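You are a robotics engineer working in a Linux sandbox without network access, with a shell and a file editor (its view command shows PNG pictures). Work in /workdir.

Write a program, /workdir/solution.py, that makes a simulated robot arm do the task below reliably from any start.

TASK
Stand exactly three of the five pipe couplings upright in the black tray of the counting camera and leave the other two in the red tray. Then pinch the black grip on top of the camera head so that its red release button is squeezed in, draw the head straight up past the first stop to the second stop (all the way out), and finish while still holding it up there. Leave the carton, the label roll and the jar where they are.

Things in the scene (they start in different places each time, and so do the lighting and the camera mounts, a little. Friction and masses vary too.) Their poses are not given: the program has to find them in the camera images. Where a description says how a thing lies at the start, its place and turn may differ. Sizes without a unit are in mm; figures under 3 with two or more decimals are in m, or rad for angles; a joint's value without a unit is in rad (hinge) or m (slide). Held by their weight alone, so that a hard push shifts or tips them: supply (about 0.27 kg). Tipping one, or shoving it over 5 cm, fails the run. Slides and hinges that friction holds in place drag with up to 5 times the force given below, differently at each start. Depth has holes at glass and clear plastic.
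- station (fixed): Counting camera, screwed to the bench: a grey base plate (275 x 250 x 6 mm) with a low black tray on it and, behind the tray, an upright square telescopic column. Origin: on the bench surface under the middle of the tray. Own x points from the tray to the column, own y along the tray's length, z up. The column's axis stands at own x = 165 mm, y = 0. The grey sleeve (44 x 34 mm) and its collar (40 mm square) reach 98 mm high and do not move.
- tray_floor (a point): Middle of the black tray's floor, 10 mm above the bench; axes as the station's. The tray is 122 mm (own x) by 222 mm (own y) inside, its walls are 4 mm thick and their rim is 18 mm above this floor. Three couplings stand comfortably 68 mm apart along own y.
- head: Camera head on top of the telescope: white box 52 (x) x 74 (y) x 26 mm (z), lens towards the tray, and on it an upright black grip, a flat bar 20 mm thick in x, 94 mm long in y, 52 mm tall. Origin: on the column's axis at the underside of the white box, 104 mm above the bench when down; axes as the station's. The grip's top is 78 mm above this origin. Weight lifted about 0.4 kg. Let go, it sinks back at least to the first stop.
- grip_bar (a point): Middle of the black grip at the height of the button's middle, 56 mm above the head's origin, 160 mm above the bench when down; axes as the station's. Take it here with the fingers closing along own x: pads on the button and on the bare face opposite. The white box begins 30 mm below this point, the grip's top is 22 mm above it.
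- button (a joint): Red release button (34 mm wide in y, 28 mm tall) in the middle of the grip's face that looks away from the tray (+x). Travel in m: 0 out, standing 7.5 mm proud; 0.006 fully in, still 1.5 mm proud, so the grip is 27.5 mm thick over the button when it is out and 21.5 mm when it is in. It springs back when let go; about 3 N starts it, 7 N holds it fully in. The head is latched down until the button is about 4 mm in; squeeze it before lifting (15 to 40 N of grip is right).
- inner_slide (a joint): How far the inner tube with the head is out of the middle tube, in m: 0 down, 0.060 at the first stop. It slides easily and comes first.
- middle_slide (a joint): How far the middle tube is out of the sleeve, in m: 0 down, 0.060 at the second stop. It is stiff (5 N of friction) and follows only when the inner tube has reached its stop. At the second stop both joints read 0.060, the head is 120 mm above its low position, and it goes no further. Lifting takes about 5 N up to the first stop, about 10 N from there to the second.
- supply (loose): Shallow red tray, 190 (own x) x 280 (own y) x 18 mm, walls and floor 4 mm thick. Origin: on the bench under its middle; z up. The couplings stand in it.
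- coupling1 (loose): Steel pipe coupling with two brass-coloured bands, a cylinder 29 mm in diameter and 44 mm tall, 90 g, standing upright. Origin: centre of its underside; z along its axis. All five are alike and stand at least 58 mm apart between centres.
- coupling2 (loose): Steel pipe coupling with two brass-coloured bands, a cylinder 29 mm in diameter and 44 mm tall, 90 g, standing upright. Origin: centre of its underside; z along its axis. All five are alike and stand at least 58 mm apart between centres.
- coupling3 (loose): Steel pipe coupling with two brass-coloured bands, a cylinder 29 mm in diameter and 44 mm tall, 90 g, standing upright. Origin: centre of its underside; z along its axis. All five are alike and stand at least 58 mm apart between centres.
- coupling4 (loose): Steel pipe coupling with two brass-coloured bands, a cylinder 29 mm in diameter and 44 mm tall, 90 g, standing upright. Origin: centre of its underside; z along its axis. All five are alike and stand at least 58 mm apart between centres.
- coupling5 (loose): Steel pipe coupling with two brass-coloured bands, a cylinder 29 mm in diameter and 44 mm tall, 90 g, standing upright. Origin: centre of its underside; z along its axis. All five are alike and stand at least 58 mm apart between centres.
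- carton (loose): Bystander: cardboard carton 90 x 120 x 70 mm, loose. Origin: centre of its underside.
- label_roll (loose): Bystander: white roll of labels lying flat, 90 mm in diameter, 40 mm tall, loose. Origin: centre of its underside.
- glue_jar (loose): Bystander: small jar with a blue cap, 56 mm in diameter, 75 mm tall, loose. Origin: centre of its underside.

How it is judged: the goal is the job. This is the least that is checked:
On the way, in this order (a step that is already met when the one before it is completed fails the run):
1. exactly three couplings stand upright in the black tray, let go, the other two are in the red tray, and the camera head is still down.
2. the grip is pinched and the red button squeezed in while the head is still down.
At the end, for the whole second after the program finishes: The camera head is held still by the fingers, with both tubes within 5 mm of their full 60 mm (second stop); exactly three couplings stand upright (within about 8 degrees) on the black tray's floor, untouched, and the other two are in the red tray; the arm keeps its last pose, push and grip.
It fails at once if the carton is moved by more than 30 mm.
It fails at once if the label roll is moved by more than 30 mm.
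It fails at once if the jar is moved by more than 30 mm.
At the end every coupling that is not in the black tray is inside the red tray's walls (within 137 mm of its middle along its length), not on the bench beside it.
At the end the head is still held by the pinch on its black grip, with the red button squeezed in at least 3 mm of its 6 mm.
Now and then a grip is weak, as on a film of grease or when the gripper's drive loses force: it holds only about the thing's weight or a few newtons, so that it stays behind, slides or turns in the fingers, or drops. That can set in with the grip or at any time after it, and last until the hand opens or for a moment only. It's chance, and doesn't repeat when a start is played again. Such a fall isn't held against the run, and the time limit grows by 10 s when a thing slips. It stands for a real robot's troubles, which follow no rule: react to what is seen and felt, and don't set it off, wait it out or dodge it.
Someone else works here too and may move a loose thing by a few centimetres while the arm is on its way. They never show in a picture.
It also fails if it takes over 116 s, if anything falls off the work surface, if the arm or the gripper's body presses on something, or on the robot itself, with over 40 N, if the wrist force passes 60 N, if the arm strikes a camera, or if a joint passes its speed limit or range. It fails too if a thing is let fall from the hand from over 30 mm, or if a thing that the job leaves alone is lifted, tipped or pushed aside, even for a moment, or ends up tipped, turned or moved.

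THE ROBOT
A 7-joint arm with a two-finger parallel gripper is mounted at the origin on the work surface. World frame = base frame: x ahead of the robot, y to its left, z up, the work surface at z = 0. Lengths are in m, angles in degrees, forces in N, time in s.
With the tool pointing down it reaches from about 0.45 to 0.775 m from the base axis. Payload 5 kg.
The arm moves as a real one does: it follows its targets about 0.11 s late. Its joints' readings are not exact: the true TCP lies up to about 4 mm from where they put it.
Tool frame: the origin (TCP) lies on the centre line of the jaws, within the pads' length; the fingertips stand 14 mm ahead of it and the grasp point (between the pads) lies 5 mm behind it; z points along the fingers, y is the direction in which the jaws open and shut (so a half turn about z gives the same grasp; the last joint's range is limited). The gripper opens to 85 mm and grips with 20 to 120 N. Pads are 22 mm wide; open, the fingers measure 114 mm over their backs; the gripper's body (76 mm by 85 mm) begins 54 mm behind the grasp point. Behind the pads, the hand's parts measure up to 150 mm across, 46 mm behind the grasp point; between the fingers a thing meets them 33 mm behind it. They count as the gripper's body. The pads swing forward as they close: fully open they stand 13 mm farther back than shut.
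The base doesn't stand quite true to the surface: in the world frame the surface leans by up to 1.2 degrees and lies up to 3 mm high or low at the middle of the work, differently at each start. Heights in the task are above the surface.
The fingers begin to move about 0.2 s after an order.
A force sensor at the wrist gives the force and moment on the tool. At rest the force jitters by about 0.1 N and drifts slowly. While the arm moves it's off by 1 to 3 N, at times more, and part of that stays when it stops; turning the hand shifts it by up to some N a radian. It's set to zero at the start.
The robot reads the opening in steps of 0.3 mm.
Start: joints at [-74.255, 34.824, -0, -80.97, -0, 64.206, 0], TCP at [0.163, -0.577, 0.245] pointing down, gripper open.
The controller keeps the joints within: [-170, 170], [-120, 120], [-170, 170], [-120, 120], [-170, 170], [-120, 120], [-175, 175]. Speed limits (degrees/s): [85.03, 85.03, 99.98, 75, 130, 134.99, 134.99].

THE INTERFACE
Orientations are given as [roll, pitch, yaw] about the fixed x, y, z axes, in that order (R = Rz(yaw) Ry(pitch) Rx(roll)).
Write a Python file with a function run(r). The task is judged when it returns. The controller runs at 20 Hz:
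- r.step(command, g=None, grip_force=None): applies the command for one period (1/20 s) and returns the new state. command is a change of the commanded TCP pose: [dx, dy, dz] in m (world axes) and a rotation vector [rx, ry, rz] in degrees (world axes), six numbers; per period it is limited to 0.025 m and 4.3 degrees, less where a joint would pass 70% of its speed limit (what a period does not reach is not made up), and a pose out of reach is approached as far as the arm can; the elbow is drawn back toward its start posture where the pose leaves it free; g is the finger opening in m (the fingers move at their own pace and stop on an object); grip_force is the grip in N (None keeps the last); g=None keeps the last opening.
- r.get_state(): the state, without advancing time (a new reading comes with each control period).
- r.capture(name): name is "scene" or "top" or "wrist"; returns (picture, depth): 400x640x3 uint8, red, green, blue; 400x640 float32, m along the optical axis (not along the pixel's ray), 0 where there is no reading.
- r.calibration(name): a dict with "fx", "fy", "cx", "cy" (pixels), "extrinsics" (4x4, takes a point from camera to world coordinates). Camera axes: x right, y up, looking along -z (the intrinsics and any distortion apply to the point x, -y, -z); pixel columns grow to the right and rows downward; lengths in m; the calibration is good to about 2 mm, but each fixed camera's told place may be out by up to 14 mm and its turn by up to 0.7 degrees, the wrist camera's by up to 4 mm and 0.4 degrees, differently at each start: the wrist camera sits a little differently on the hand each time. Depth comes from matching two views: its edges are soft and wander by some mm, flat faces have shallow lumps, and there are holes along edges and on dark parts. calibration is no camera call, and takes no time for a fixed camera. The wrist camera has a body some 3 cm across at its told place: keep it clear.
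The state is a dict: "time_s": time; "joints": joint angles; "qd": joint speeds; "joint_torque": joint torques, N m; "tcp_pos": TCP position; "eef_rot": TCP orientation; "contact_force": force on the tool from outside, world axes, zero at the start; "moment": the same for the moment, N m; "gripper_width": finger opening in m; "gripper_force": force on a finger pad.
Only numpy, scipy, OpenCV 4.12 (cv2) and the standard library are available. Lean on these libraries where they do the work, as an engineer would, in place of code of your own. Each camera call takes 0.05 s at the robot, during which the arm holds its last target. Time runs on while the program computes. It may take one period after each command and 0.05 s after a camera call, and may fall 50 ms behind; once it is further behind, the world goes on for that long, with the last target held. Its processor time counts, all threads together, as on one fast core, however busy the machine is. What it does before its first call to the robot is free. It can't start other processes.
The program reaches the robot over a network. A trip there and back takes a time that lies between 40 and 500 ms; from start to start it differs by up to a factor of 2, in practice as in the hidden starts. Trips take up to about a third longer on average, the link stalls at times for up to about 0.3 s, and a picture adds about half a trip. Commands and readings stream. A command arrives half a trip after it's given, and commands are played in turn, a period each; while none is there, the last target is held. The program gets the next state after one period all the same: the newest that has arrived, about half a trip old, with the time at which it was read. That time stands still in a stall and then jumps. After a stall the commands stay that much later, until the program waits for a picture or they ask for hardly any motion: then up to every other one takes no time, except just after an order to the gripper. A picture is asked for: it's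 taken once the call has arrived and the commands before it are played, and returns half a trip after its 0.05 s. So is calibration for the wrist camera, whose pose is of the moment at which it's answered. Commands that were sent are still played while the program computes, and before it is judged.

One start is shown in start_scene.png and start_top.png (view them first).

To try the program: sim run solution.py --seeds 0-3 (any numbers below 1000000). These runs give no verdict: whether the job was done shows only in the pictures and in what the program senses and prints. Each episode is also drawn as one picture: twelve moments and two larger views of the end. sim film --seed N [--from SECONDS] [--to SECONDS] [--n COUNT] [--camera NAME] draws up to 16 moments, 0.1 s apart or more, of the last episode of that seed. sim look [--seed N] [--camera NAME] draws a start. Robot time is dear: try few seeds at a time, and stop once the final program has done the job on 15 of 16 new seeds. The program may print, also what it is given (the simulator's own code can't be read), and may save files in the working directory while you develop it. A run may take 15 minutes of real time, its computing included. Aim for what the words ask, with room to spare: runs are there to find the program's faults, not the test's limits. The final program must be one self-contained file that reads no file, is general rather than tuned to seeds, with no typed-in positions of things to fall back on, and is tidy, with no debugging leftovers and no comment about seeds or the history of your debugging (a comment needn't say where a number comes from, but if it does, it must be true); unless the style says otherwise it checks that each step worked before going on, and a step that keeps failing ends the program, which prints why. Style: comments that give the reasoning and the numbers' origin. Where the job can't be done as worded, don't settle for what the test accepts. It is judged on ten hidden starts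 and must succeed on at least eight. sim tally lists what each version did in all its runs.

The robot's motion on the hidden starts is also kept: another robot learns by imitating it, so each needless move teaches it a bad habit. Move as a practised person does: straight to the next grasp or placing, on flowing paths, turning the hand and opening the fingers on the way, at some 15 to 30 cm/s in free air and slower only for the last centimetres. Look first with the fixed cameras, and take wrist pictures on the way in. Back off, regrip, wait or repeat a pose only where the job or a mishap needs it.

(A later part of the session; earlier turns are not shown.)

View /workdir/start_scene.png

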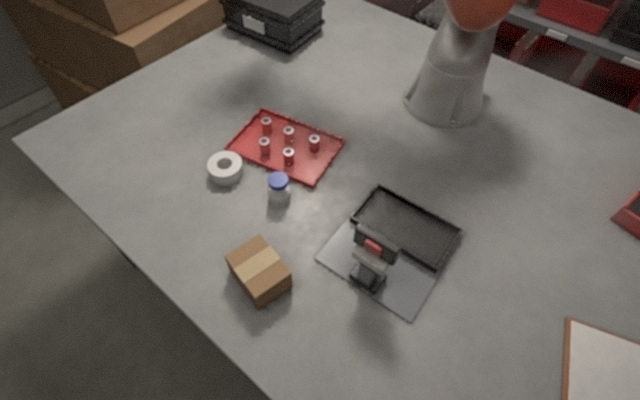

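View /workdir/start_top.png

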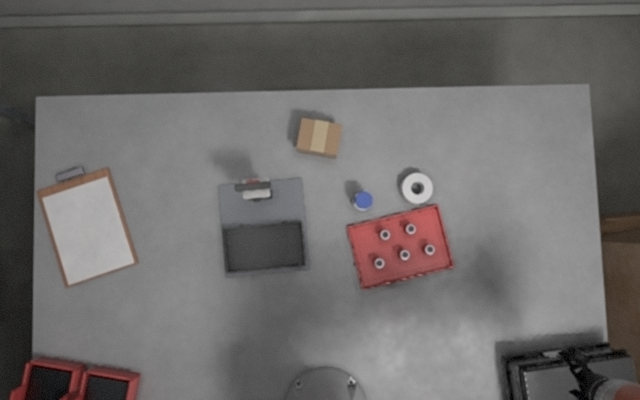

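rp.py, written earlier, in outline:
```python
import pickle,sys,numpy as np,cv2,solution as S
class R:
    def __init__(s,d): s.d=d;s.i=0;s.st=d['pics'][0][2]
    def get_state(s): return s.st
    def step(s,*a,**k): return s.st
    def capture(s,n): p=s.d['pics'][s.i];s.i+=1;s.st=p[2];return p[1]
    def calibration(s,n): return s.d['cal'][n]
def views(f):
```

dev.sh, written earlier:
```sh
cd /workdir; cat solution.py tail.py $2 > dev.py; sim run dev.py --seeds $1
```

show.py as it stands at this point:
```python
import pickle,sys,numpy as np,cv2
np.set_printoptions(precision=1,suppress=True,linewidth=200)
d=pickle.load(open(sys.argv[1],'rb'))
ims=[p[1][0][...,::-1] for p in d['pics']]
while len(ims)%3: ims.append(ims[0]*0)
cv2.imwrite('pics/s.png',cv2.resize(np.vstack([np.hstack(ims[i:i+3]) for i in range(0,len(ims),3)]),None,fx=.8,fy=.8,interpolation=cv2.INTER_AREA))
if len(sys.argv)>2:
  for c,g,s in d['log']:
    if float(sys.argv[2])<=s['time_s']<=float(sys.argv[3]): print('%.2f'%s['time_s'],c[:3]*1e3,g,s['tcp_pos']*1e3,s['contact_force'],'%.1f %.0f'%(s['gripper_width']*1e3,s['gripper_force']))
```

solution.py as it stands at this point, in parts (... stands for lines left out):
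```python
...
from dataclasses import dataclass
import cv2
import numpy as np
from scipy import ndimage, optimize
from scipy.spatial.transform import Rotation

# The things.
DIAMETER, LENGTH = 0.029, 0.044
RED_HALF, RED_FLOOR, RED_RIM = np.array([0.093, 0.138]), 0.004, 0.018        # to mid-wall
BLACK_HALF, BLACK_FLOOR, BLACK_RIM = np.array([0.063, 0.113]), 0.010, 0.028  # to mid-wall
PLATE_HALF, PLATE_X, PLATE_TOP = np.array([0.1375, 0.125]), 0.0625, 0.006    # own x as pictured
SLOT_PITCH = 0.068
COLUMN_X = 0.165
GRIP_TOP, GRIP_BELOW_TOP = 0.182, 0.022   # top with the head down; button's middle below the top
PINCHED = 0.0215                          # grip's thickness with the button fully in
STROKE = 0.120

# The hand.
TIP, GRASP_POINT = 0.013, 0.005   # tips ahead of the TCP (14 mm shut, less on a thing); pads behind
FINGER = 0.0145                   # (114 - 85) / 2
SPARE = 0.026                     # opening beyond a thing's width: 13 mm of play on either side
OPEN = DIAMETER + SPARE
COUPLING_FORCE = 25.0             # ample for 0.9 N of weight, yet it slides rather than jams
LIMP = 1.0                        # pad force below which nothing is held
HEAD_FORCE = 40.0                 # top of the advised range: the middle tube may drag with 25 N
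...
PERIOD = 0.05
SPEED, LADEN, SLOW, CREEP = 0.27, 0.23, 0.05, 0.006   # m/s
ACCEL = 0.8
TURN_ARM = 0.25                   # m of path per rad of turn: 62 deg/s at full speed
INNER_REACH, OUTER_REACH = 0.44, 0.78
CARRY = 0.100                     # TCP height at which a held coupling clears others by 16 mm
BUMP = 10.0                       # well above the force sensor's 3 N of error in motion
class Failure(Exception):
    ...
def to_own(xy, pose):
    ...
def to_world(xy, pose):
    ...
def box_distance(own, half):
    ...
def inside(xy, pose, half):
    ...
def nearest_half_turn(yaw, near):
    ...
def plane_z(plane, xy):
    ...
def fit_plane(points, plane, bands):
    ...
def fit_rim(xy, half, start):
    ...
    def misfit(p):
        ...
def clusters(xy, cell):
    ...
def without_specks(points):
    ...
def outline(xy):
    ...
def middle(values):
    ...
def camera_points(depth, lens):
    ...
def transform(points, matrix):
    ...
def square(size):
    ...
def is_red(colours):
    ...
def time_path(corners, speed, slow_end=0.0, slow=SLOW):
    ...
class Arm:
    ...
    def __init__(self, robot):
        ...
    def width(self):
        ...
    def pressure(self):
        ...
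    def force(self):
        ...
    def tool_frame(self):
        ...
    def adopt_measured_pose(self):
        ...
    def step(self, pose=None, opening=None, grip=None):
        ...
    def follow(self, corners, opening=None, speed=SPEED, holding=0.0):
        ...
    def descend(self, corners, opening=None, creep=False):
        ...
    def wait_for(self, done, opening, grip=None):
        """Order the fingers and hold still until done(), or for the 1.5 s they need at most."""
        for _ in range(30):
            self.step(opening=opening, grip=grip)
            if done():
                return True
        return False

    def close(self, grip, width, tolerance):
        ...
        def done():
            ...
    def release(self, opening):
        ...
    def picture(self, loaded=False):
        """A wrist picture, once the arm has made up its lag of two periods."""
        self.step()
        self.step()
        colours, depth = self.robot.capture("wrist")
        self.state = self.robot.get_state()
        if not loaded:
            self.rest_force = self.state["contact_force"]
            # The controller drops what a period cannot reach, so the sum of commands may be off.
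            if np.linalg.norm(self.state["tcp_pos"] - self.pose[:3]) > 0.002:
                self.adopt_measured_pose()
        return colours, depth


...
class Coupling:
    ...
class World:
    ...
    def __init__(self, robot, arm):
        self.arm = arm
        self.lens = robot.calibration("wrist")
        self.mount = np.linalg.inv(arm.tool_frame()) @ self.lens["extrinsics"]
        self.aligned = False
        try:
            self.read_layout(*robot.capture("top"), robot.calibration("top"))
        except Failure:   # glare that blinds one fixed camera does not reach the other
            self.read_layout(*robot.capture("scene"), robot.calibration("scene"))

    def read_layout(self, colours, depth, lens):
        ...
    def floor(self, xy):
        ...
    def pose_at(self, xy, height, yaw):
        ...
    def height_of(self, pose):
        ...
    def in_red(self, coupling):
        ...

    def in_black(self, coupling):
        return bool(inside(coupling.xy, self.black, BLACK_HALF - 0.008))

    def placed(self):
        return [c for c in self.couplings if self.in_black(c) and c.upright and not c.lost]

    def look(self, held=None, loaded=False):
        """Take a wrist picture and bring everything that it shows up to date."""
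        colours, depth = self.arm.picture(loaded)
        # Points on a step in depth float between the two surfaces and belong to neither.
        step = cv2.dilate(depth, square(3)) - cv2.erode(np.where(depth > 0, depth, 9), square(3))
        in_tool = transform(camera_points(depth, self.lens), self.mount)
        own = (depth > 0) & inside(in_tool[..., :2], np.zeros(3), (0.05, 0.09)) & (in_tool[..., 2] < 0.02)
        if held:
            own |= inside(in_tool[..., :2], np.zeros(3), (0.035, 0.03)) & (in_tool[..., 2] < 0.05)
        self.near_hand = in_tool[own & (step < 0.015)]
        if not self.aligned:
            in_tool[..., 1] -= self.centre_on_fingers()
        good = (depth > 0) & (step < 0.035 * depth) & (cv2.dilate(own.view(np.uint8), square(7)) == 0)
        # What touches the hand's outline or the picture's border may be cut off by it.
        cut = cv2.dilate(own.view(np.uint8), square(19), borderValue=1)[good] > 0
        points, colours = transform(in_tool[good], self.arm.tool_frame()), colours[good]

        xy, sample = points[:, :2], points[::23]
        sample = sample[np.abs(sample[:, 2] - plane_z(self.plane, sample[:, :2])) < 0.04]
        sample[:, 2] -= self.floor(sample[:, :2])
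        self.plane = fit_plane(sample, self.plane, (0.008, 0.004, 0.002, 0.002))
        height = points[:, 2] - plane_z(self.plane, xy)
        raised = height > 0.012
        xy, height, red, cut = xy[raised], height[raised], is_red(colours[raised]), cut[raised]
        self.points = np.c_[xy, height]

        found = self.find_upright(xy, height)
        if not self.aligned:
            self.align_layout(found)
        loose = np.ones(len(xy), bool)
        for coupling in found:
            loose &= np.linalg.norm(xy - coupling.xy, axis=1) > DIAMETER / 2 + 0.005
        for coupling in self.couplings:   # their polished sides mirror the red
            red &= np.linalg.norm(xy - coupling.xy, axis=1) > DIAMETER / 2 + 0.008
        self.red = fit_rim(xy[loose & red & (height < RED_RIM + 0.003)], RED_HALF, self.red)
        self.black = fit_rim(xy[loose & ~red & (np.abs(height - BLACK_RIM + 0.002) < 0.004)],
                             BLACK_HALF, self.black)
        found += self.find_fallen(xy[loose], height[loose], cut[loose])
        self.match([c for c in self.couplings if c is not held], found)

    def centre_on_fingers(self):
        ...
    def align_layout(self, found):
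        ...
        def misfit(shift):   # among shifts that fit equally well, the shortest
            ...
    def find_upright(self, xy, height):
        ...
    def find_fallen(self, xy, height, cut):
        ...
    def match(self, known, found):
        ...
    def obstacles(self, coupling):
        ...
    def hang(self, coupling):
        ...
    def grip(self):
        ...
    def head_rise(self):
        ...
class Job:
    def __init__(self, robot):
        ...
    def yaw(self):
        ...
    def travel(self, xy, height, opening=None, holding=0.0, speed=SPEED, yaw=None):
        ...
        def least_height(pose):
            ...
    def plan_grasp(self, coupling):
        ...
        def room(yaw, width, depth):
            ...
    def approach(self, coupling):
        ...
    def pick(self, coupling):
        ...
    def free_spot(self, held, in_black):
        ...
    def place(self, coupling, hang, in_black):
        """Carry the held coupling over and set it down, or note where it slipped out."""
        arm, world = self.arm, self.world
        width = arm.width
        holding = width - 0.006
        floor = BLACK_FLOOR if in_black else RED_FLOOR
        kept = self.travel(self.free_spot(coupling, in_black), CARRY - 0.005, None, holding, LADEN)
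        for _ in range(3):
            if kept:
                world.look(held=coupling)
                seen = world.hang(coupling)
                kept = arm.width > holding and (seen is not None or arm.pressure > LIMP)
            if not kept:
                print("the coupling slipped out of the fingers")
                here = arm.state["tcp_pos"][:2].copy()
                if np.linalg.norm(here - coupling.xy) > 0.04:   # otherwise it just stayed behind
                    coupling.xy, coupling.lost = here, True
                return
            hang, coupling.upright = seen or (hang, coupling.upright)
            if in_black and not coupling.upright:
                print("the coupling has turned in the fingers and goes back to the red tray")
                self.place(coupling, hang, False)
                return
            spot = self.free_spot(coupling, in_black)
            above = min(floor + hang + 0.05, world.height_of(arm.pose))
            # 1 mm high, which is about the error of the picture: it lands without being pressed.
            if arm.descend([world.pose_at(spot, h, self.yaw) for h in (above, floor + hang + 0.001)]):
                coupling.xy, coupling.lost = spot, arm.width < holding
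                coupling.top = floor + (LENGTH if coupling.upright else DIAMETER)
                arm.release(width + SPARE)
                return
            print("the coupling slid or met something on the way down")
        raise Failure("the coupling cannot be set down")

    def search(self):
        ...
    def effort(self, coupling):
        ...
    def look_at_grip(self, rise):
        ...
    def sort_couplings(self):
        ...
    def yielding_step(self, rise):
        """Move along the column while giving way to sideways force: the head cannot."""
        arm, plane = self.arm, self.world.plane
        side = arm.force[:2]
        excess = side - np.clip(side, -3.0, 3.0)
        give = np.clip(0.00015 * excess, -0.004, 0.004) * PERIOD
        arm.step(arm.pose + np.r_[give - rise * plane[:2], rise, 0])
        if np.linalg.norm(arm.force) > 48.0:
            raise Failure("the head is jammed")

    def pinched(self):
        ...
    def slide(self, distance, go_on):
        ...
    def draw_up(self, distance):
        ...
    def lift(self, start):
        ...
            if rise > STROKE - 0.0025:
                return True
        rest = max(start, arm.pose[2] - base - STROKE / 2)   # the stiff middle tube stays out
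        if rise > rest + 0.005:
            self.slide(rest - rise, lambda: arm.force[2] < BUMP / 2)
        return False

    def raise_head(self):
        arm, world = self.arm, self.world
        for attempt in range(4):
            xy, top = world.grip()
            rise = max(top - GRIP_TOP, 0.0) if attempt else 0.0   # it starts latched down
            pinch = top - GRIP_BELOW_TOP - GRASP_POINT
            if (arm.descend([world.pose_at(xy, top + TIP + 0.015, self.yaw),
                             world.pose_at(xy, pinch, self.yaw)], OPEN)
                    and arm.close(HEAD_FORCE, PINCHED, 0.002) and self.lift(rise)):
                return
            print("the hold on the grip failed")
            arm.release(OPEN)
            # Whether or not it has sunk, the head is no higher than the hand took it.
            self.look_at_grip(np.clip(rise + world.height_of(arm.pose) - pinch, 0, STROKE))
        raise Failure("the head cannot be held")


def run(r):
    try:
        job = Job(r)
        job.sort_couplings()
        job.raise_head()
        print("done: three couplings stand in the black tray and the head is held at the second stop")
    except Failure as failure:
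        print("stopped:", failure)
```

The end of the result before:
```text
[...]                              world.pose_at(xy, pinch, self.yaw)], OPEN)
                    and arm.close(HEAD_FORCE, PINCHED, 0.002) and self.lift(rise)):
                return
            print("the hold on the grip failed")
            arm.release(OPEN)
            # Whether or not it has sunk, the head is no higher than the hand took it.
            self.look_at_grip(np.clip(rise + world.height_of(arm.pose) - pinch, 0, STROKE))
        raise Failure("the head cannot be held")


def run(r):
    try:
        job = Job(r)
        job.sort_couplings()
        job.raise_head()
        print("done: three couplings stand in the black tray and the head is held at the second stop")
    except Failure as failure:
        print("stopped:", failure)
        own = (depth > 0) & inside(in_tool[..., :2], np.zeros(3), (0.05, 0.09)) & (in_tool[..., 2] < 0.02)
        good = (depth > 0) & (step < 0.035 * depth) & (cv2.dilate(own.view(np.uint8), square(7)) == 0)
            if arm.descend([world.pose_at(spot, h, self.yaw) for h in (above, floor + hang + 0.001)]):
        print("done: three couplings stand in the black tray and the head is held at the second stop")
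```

```bash
cd /workdir; cat eh.py > edit8.py; cat >> edit8.py <<'E'
rep('''        own = (depth > 0) & inside(in_tool[..., :2], np.zeros(3), (0.05, 0.09)) & (in_tool[..., 2] < 0.02)
        if held:
            own |= inside(in_tool[..., :2], np.zeros(3), (0.035, 0.03)) & (in_tool[..., 2] < 0.05)
''','''        x, y, z = np.abs(in_tool[..., 0]), np.abs(in_tool[..., 1]), in_tool[..., 2]
        own = (depth > 0) & (x < 0.05) & (y < 0.09) & (z < 0.02)   # the hand and what is in it
        if held:
            own |= (x < 0.035) & (y < 0.03) & (z < 0.05)
''')
rep('''        good = (depth > 0) & (step < 0.035 * depth) & (cv2.dilate(own.view(np.uint8), square(7)) == 0)
''','''        own = own.view(np.uint8)
        good = (depth > 0) & (step < 0.035 * depth) & (cv2.dilate(own, square(7)) == 0)
''')
rep("cv2.dilate(own.view(np.uint8), square(19)","cv2.dilate(own, square(19)")
rep('''            if arm.descend([world.pose_at(spot, h, self.yaw) for h in (above, floor + hang + 0.001)]):''',
'''            down = floor + hang + 0.001
            if arm.descend([world.pose_at(spot, height, self.yaw) for height in (above, down)]):''')
rep("done: three couplings stand in the black tray and the head is held at the second stop","done: three couplings stand in the black tray, the head is held at the second stop")
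rep("> 0.04:   # otherwise it just stayed behind","> 0.06:   # otherwise it just stayed behind")
rep("hold still until done(), or for the 1.5 s they need at most.","hold still until done(); give up after 1.5 s.")
rep("PLATE_HALF, PLATE_X, PLATE_TOP = np.array([0.1375, 0.125]), 0.0625, 0.006    # own x as pictured\n",
"PLATE_HALF, PLATE_TOP = np.array([0.1375, 0.125]), 0.006\nPLATE_X = 0.0625                          # own x of the plate's middle, read off the pictures\n")
rep("    def look(self, held=None, loaded=False):\n        \"\"\"Take a wrist picture and bring everything that it shows up to date.\"\"\"\n        colours, depth = self.arm.picture(loaded)\n",
'''    def wrist_points(self, held, loaded):
        """Take a wrist picture. Keeps the points of the hand and its load in the tool frame, and
        returns the others in the world frame, with their colours and whether they may be cut."""
        colours, depth = self.arm.picture(loaded)
''')
rep('''        points, colours = transform(in_tool[good], self.arm.tool_frame()), colours[good]

''','''        return transform(in_tool[good], self.arm.tool_frame()), colours[good], cut

    def look(self, held=None, loaded=False):
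        """Bring everything that the wrist camera shows up to date."""
        points, colours, cut = self.wrist_points(held, loaded)
''')
rep("        self.aligned = False\n","        self.aligned = False           # until the first wrist picture\n        self.points = np.empty((0, 3))      # (x, y, height) of what the latest one shows raised\n        self.near_hand = np.empty((0, 3))   # its points on the hand and the load, in the tool frame\n")
rep("self.aligned = False           #","self.aligned = False                #")
rep('''        """A wrist picture, once the arm has made up its lag of two periods."""''','''        """A wrist picture, once the arm has made up its lag of two periods. Unless it is
        `loaded` by the head, this is also the moment to zero the force."""''')
rep("    def raise_head(self):\n","    def raise_head(self):\n        \"\"\"From above the grip: pinch it and draw the head up, taking it anew after a slip.\"\"\"\n")
rep("        give = np.clip(0.00015 * excess","        # 0.15 mm/s per N beyond the sensor's error is slow enough to be stable despite the delay.\n        give = np.clip(0.00015 * excess")
rep("arm.force) > 48.0:","arm.force) > 48.0:   # above any drag, below the wrist's 60 N")
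open('solution.py','w').write(s)
E
python3 edit8.py; awk 'length>100' solution.py; python3 - <<'E'
from rp import *
for k,j,w,held,near,pic in views('rec/r2228286.pkl'):
    if k==7:
        P=S.transform(S.camera_points(pic[1],w.lens),w.arm.tool_frame()@w.mount).reshape(-1,3);h=P[:,2]-S.plane_z(w.plane,P[:,:2]);o=S.to_own(P[:,:2],w.black)
        m=(abs(h-.006)<.001)&(abs(o[:,1])<.12)&(abs(o[:,0]-.06)<.17);print(np.percentile(o[m,0],[.1,99.9])*1e3)
E
sim run solution.py --seeds 200-207
```

```text
[-82.8 194.2]
seed 200: ran (34.97 s, 0.05 s of it while the program computed)
  peaks (forces smoothed over 0.04 s; joint_speed as a share of its limit): {'wrist_N': 22.66, 'joint_speed': 0.67}
  printed:
    the coupling slid or met something on the way down
    done: three couplings stand in the black tray, the head is held at the second stop
seed 201: ran (32.36 s, 0.11 s of it while the program computed)
  peaks (forces smoothed over 0.04 s; joint_speed as a share of its limit): {'wrist_N': 23.23, 'joint_speed': 0.6}
  printed:
    done: three couplings stand in the black tray, the head is held at the second stop
seed 202: ran (33.34 s, 0.22 s of it while the program computed)
  peaks (forces smoothed over 0.04 s; joint_speed as a share of its limit): {'wrist_N': 25.96, 'joint_speed': 0.53}
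  printed:
    done: three couplings stand in the black tray, the head is held at the second stop
seed 203: ran (32.24 s, 0.11 s of it while the program computed)
  peaks (forces smoothed over 0.04 s; joint_speed as a share of its limit): {'wrist_N': 24.68, 'joint_speed': 0.57}
  printed:
    done: three couplings stand in the black tray, the head is held at the second stop
seed 204: ran (32.81 s, 0.06 s of it while the program computed)
  peaks (forces smoothed over 0.04 s; joint_speed as a share of its limit): {'wrist_N': 26.33, 'joint_speed': 0.55}
  printed:
    done: three couplings stand in the black tray, the head is held at the second stop
seed 205: ran (30.66 s, 0.11 s of it while the program computed)
  peaks (forces smoothed over 0.04 s; joint_speed as a share of its limit): {'wrist_N': 25.47, 'joint_speed': 0.56}
  printed:
    done: three couplings stand in the black tray, the head is held at the second stop
seed 206: ran (33.97 s, 0.05 s of it while the program computed)
  peaks (forces smoothed over 0.04 s; joint_speed as a share of its limit): {'wrist_N': 22.41, 'joint_speed': 0.63}
  printed:
    done: three couplings stand in the black tray, the head is held at the second stop
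seed 207: ran (36.61 s, 0.15 s of it while the program computed)
  peaks (forces smoothed over 0.04 s; joint_speed as a share of its limit): {'wrist_N': 21.34, 'joint_speed': 0.59}
  printed:
    the coupling slipped out of the fingers
    done: three couplings stand in the black tray, the head is held at the second stop
seed 200 drawn, picture: /workdir/pics/film_57_200.png
seed 201 drawn, picture: /workdir/pics/film_57_201.png
seed 202 drawn, picture: /workdir/pics/film_57_202.png
seed 203 drawn, picture: /workdir/pics/film_57_203.png
seed 204 drawn, picture: /workdir/pics/film_57_204.png
seed 205 drawn, picture: /workdir/pics/film_57_205.png
seed 206 drawn, picture: /workdir/pics/film_57_206.png
seed 207 drawn, picture: /workdir/pics/film_57_207.png
8 run
```

```bash
cd /workdir; cat > ends.py <<'E'
import cv2,sys,numpy as np
I=[]
for f in sys.argv[1:]:
    a=cv2.imread(f)[675:];a=cv2.resize(a,None,fx=.62,fy=.62,interpolation=cv2.INTER_AREA);cv2.putText(a,f[-7:-4],(300,25),0,.8,(0,255,255),2);I.append(a)
cv2.imwrite('pics/s.png',np.vstack([np.hstack(I[i:i+2]) for i in range(0,len(I),2)]))
E
python3 ends.py pics/film_57_20?.png; sim film --seed 200 --from 5.5 --to 26 --n 16 --camera wrist
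```

View /workdir/pics/s.png

```text
picture: /workdir/pics/part_1_200.png
```

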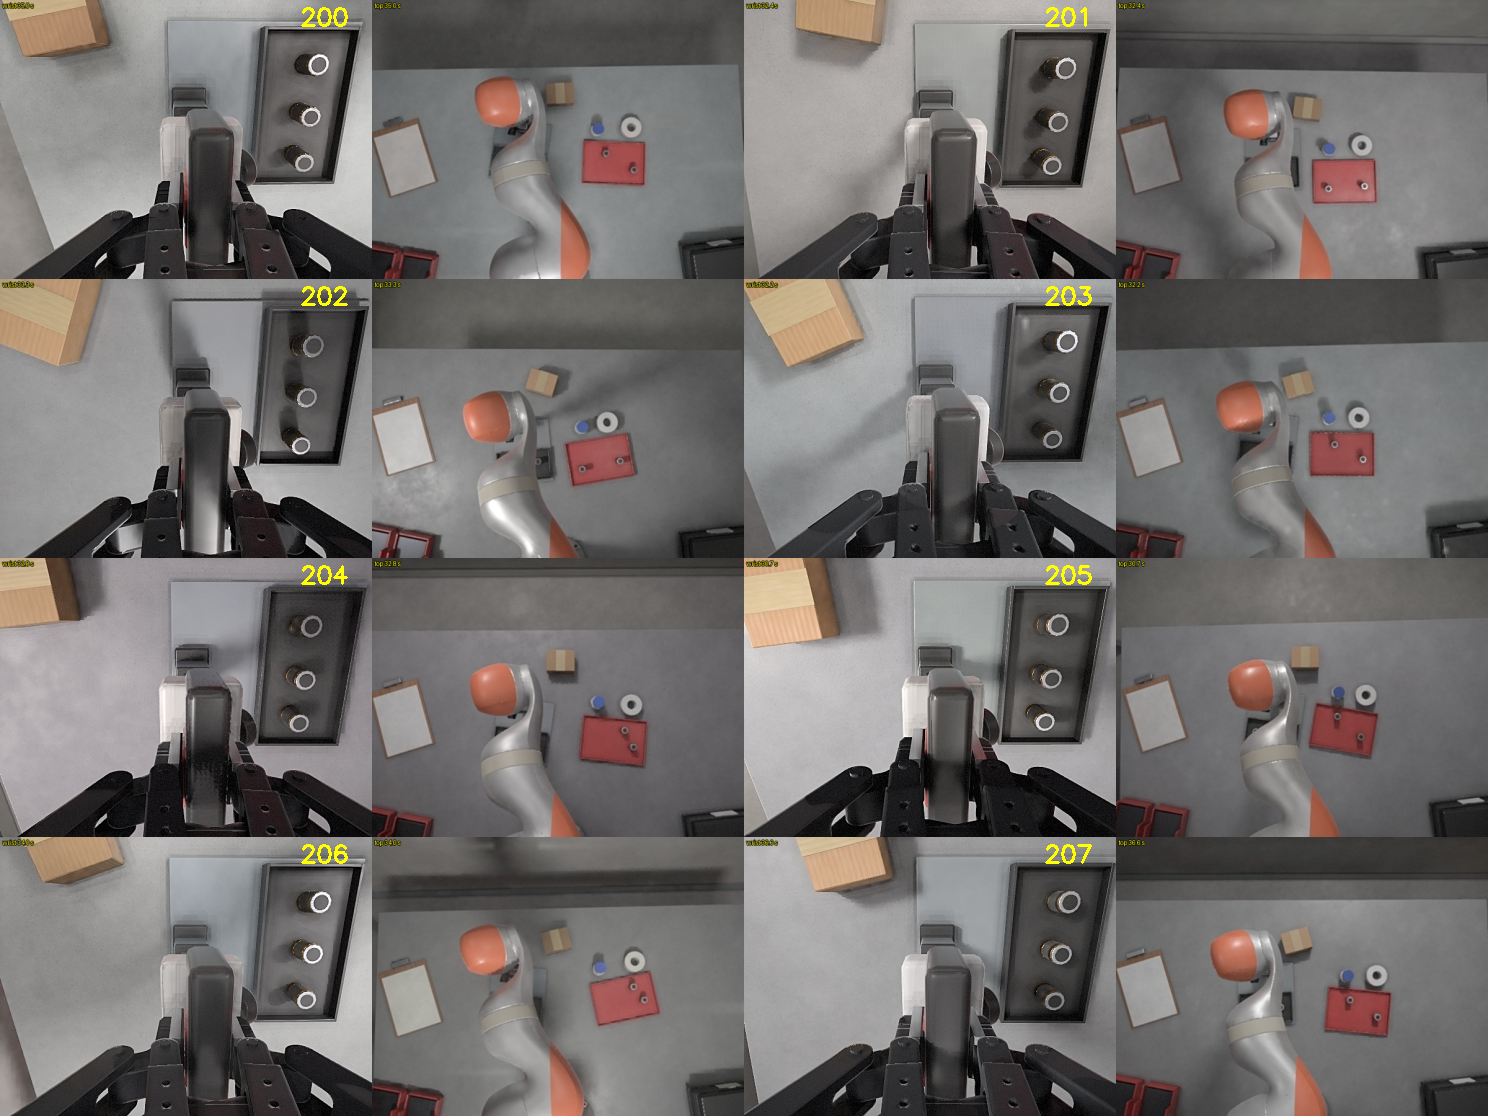

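```bash
cd /workdir; sed -i 's/PLATE_X = 0.0625 /PLATE_X = 0.0575 /' solution.py; bash dev.sh 200-200 | grep -v look
```

View /workdir/pics/part_1_200.png

```text
seed 200: ran (35.33 s, 0.1 s of it while the program computed)
  peaks (forces smoothed over 0.04 s; joint_speed as a share of its limit): {'wrist_N': 22.68, 'joint_speed': 0.66}
  printed:
        centre_on_fingers [-0.3]
        grasp dyaw 0 w 29 h 35 room 6.0
        closed 4.7 w 27.3 gf 26 [-1.   0.5  6.2]
        hang [  31. 1000.]
        released 8.7 maxF 1.7
        grasp dyaw 0 w 29 h 35 room 6.0
        closed 13.2 w 27.3 gf 26 [-1.   0.4  5.6]
        hang [  31.3 1000. ]
        released 17.2 maxF 2.0
        grasp dyaw 0 w 29 h 35 room 6.0
        closed 21.5 w 27.3 gf 26 [-0.7  0.3  4. ]
        hang [  31.1 1000. ]
        released 25.6 maxF 2.0
        grip [671.4 154.3 181.7]
        closed 29.4 w 21.0 gf 43 [-4.6  0.4  7.8]
        drawn 32.2 None [  0.8   0.7 -16.7] w 21.0
        head_rise [120.1   1.2]
    done: three couplings stand in the black tray, the head is held at the second stop
    end F [  0.3   0.5 -14.2] w 21.0
    rec/r2278790.pkl
seed 200 drawn, picture: /workdir/pics/film_58_200.png
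1 run
```

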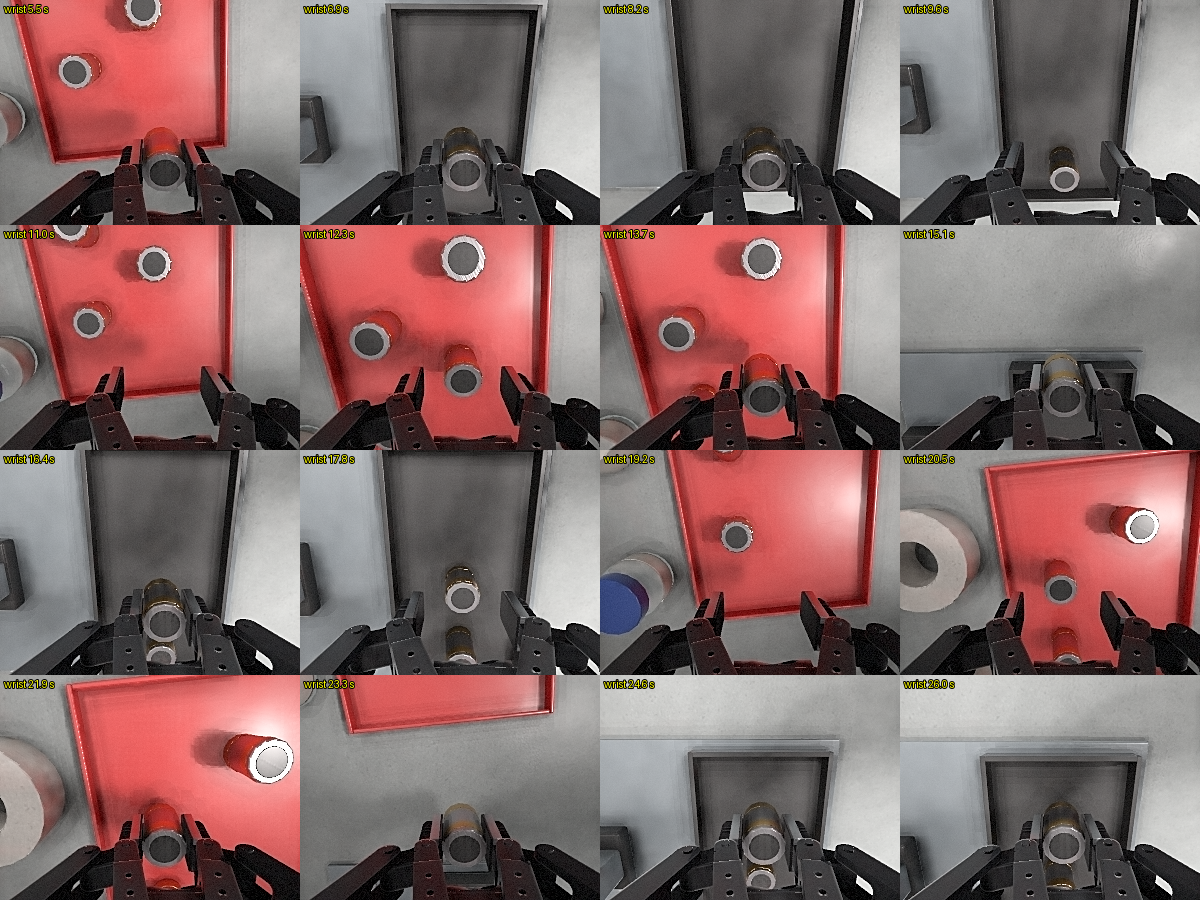

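```bash
cd /workdir; sim run solution.py --seeds 300-315 | grep -v -E "drawn|printed"; python3 ends.py $(ls pics/film_*_30[0-7].png | sort -t_ -k3); cp pics/s.png pics/s1.png;  python3 ends.py $(ls pics/film_*_30[89].png pics/film_*_31?.png | sort -t_ -k3)
```

View /workdir/pics/s1.png

View /workdir/pics/s.png

```text
seed 300: ran (32.83 s, 0.05 s of it while the program computed)
  peaks (forces smoothed over 0.04 s; joint_speed as a share of its limit): {'wrist_N': 23.79, 'joint_speed': 0.58}
    done: three couplings stand in the black tray, the head is held at the second stop
seed 301: ran (32.73 s, 0.11 s of it while the program computed)
  peaks (forces smoothed over 0.04 s; joint_speed as a share of its limit): {'wrist_N': 17.98, 'joint_speed': 0.68}
    done: three couplings stand in the black tray, the head is held at the second stop
seed 302: ran (33.56 s, 0.1 s of it while the program computed)
  peaks (forces smoothed over 0.04 s; joint_speed as a share of its limit): {'wrist_N': 27.99, 'joint_speed': 0.53}
    done: three couplings stand in the black tray, the head is held at the second stop
seed 303: ran (36.13 s, 0.05 s of it while the program computed)
  peaks (forces smoothed over 0.04 s; joint_speed as a share of its limit): {'wrist_N': 25.69, 'joint_speed': 0.55}
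    the coupling slipped out of the fingers
    done: three couplings stand in the black tray, the head is held at the second stop
seed 304: ran (34.07 s, 0.06 s of it while the program computed)
  peaks (forces smoothed over 0.04 s; joint_speed as a share of its limit): {'wrist_N': 24.53, 'joint_speed': 0.58}
    done: three couplings stand in the black tray, the head is held at the second stop
seed 305: ran (40.18 s, 0.17 s of it while the program computed)
  peaks (forces smoothed over 0.04 s; joint_speed as a share of its limit): {'wrist_N': 26.96, 'joint_speed': 0.54}
    the coupling slipped out of the fingers
    the coupling slipped out of the fingers
    done: three couplings stand in the black tray, the head is held at the second stop
seed 306: ran (32.14 s, 0.1 s of it while the program computed)
  peaks (forces smoothed over 0.04 s; joint_speed as a share of its limit): {'wrist_N': 20.21, 'joint_speed': 0.68}
    done: three couplings stand in the black tray, the head is held at the second stop
seed 307: ran (35.23 s)
  peaks (forces smoothed over 0.04 s; joint_speed as a share of its limit): {'wrist_N': 19.66, 'joint_speed': 0.63}
    done: three couplings stand in the black tray, the head is held at the second stop
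seed 308: ran (34.08 s, 0.06 s of it while the program computed)
  peaks (forces smoothed over 0.04 s; joint_speed as a share of its limit): {'wrist_N': 27.45, 'joint_speed': 0.55}
    done: three couplings stand in the black tray, the head is held at the second stop
seed 309: ran (34.68 s, 0.05 s of it while the program computed)
  peaks (forces smoothed over 0.04 s; joint_speed as a share of its limit): {'wrist_N': 27.27, 'joint_speed': 0.56}
    done: three couplings stand in the black tray, the head is held at the second stop
seed 310: ran (33.41 s, 0.05 s of it while the program computed)
  peaks (forces smoothed over 0.04 s; joint_speed as a share of its limit): {'wrist_N': 21.73, 'joint_speed': 0.58}
    done: three couplings stand in the black tray, the head is held at the second stop
seed 311: ran (33.6 s)
  peaks (forces smoothed over 0.04 s; joint_speed as a share of its limit): {'wrist_N': 21.31, 'joint_speed': 0.63}
    done: three couplings stand in the black tray, the head is held at the second stop
seed 312: ran (32.52 s, 0.06 s of it while the program computed)
  peaks (forces smoothed over 0.04 s; joint_speed as a share of its limit): {'wrist_N': 23.02, 'joint_speed': 0.61}
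    done: three couplings stand in the black tray, the head is held at the second stop
seed 313: ran (33.67 s, 0.07 s of it while the program computed)
  peaks (forces smoothed over 0.04 s; joint_speed as a share of its limit): {'wrist_N': 25.26, 'joint_speed': 0.58}
    done: three couplings stand in the black tray, the head is held at the second stop
seed 314: ran (35.26 s, 0.11 s of it while the program computed)
  peaks (forces smoothed over 0.04 s; joint_speed as a share of its limit): {'wrist_N': 28.31, 'joint_speed': 0.52}
    done: three couplings stand in the black tray, the head is held at the second stop
seed 315: ran (33.48 s, 0.17 s of it while the program computed)
  peaks (forces smoothed over 0.04 s; joint_speed as a share of its limit): {'wrist_N': 21.41, 'joint_speed': 0.68}
    done: three couplings stand in the black tray, the head is held at the second stop
16 run
```

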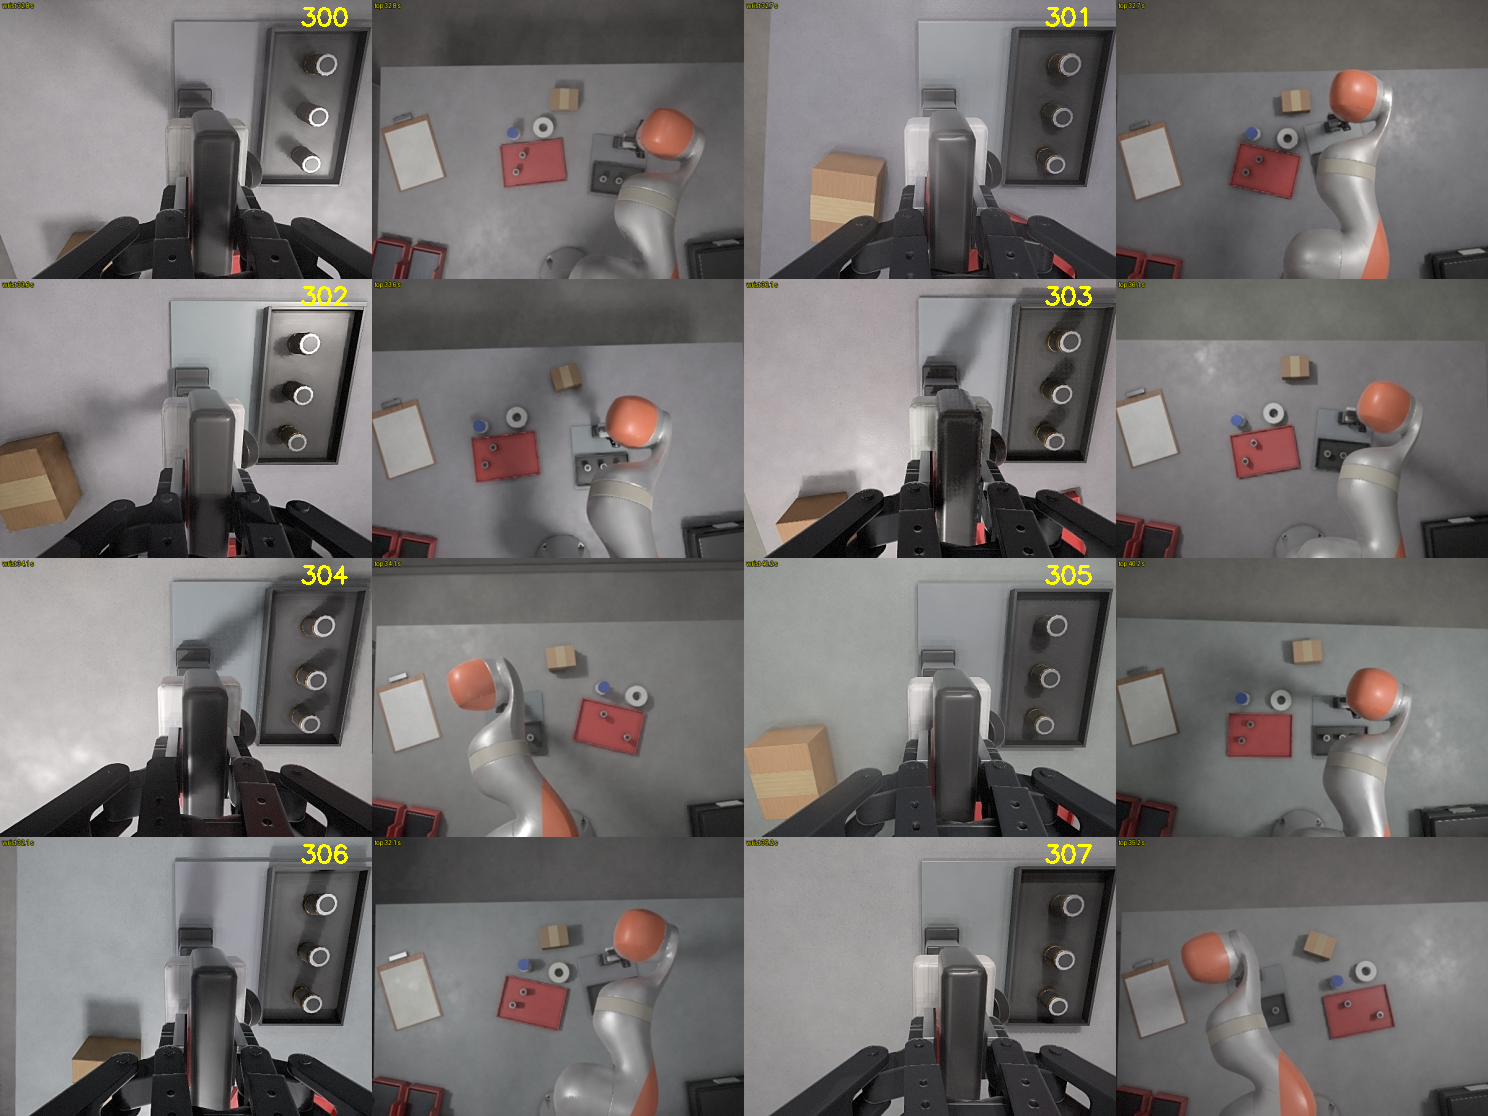

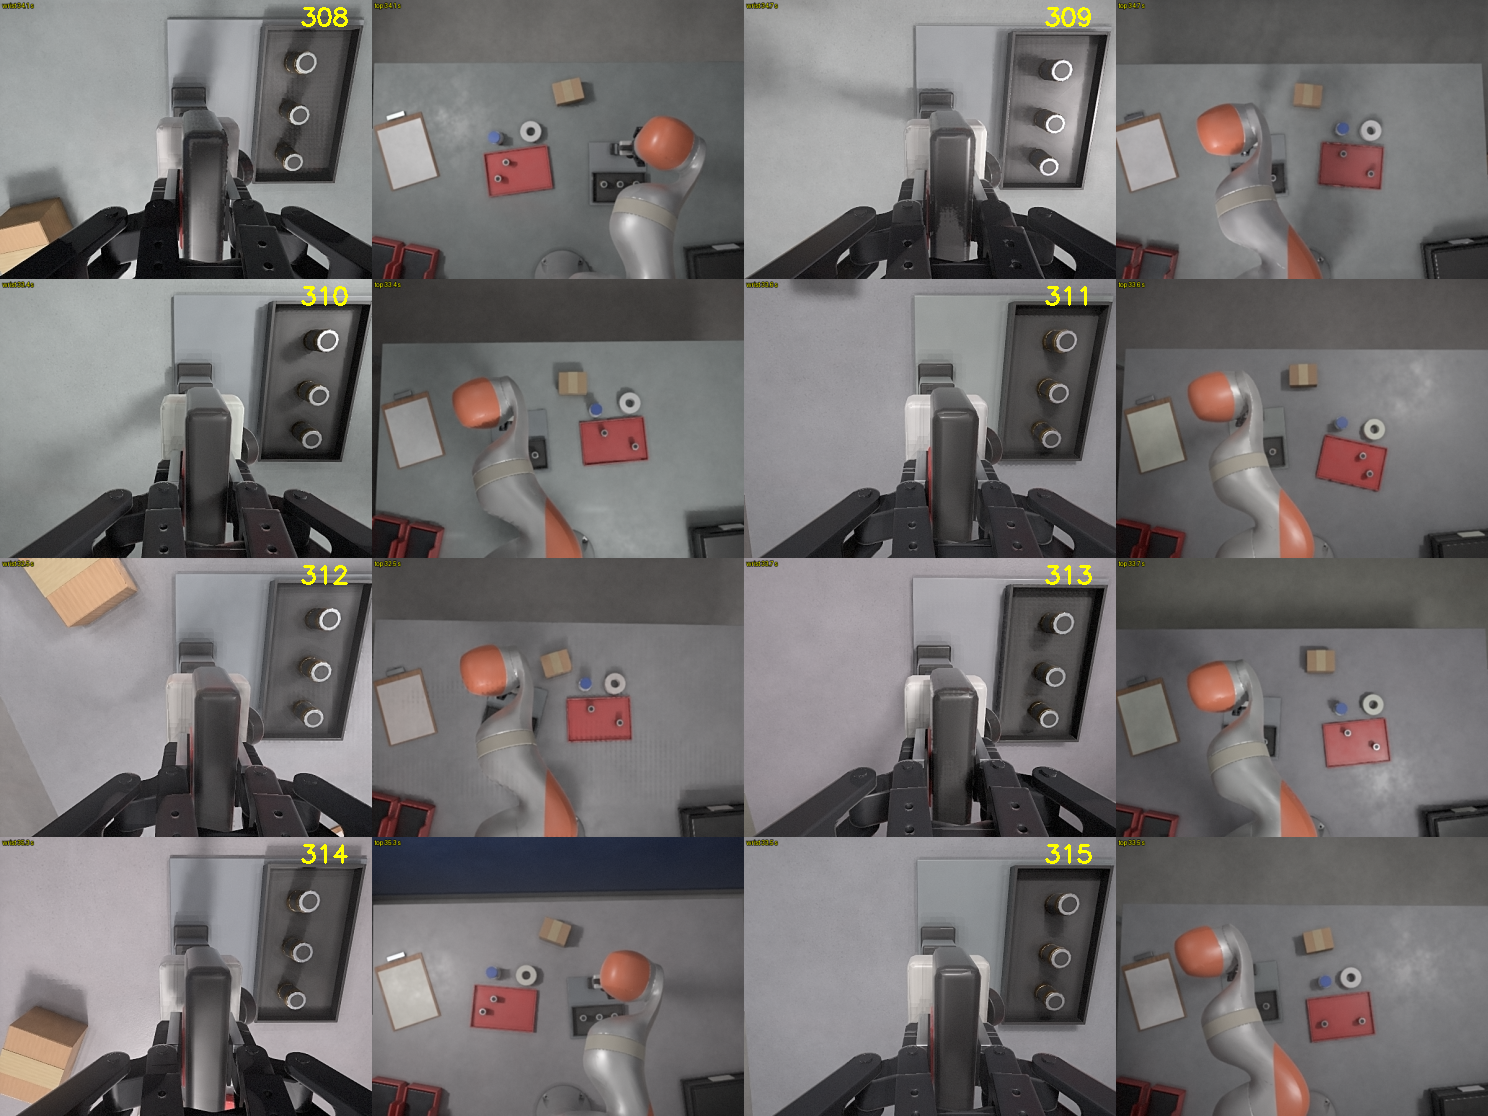

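```bash
cd /workdir; sim tally | tail -20; grep -n -i -E "seed|pickle|open\(|debug" solution.py
```

```text
versions 1-2: 10 runs
version 3, dev.py: 1 runs, on seeds 2; peak wrist force 38 N, highest fall 0 mm, largest shift of a thing to be left alone 0 mm
version 4, dev.py: 4 runs, on seeds 3-6; peak wrist force 29 N, highest fall 0 mm, largest shift of a thing to be left alone 0 mm
version 5, dev.py: 4 runs, on seeds 7-10; peak wrist force 26 N, highest fall 0 mm, largest shift of a thing to be left alone 0 mm
version 6, dev.py: 1 runs, on seeds 11; peak wrist force 64 N, highest fall 25 mm, largest shift of a thing to be left alone 0 mm
version 7, dev.py: 1 runs, on seeds 12; peak wrist force 25 N, highest fall 0 mm, largest shift of a thing to be left alone 0 mm
version 8, dev.py: 1 runs, on seeds 11; peak wrist force 17 N, highest fall 19 mm, largest shift of a thing to be left alone 0 mm
version 9, dev.py: 1 runs, on seeds 13; peak wrist force 0 N, highest fall 0 mm, largest shift of a thing to be left alone 0 mm
version 10, grab.py: 24 runs, on seeds 100-123; peak wrist force 0 N, highest fall 0 mm, largest shift of a thing to be left alone 0 mm
version 11, dev.py: 2 runs, on seeds 13-14; peak wrist force 32 N, highest fall 83 mm, largest shift of a thing to be left alone 0 mm
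version 12, solution.py: 8 runs, on seeds 200-207; peak wrist force 26 N, highest fall 0 mm, largest shift of a thing to be left alone 0 mm
version 13, dev.py: 1 runs, on seeds 200; peak wrist force 23 N, highest fall 0 mm, largest shift of a thing to be left alone 0 mm
version 14, solution.py as it stands: 16 runs, on seeds 300-315; peak wrist force 28 N, highest fall 0 mm, largest shift of a thing to be left alone 0 mm
```

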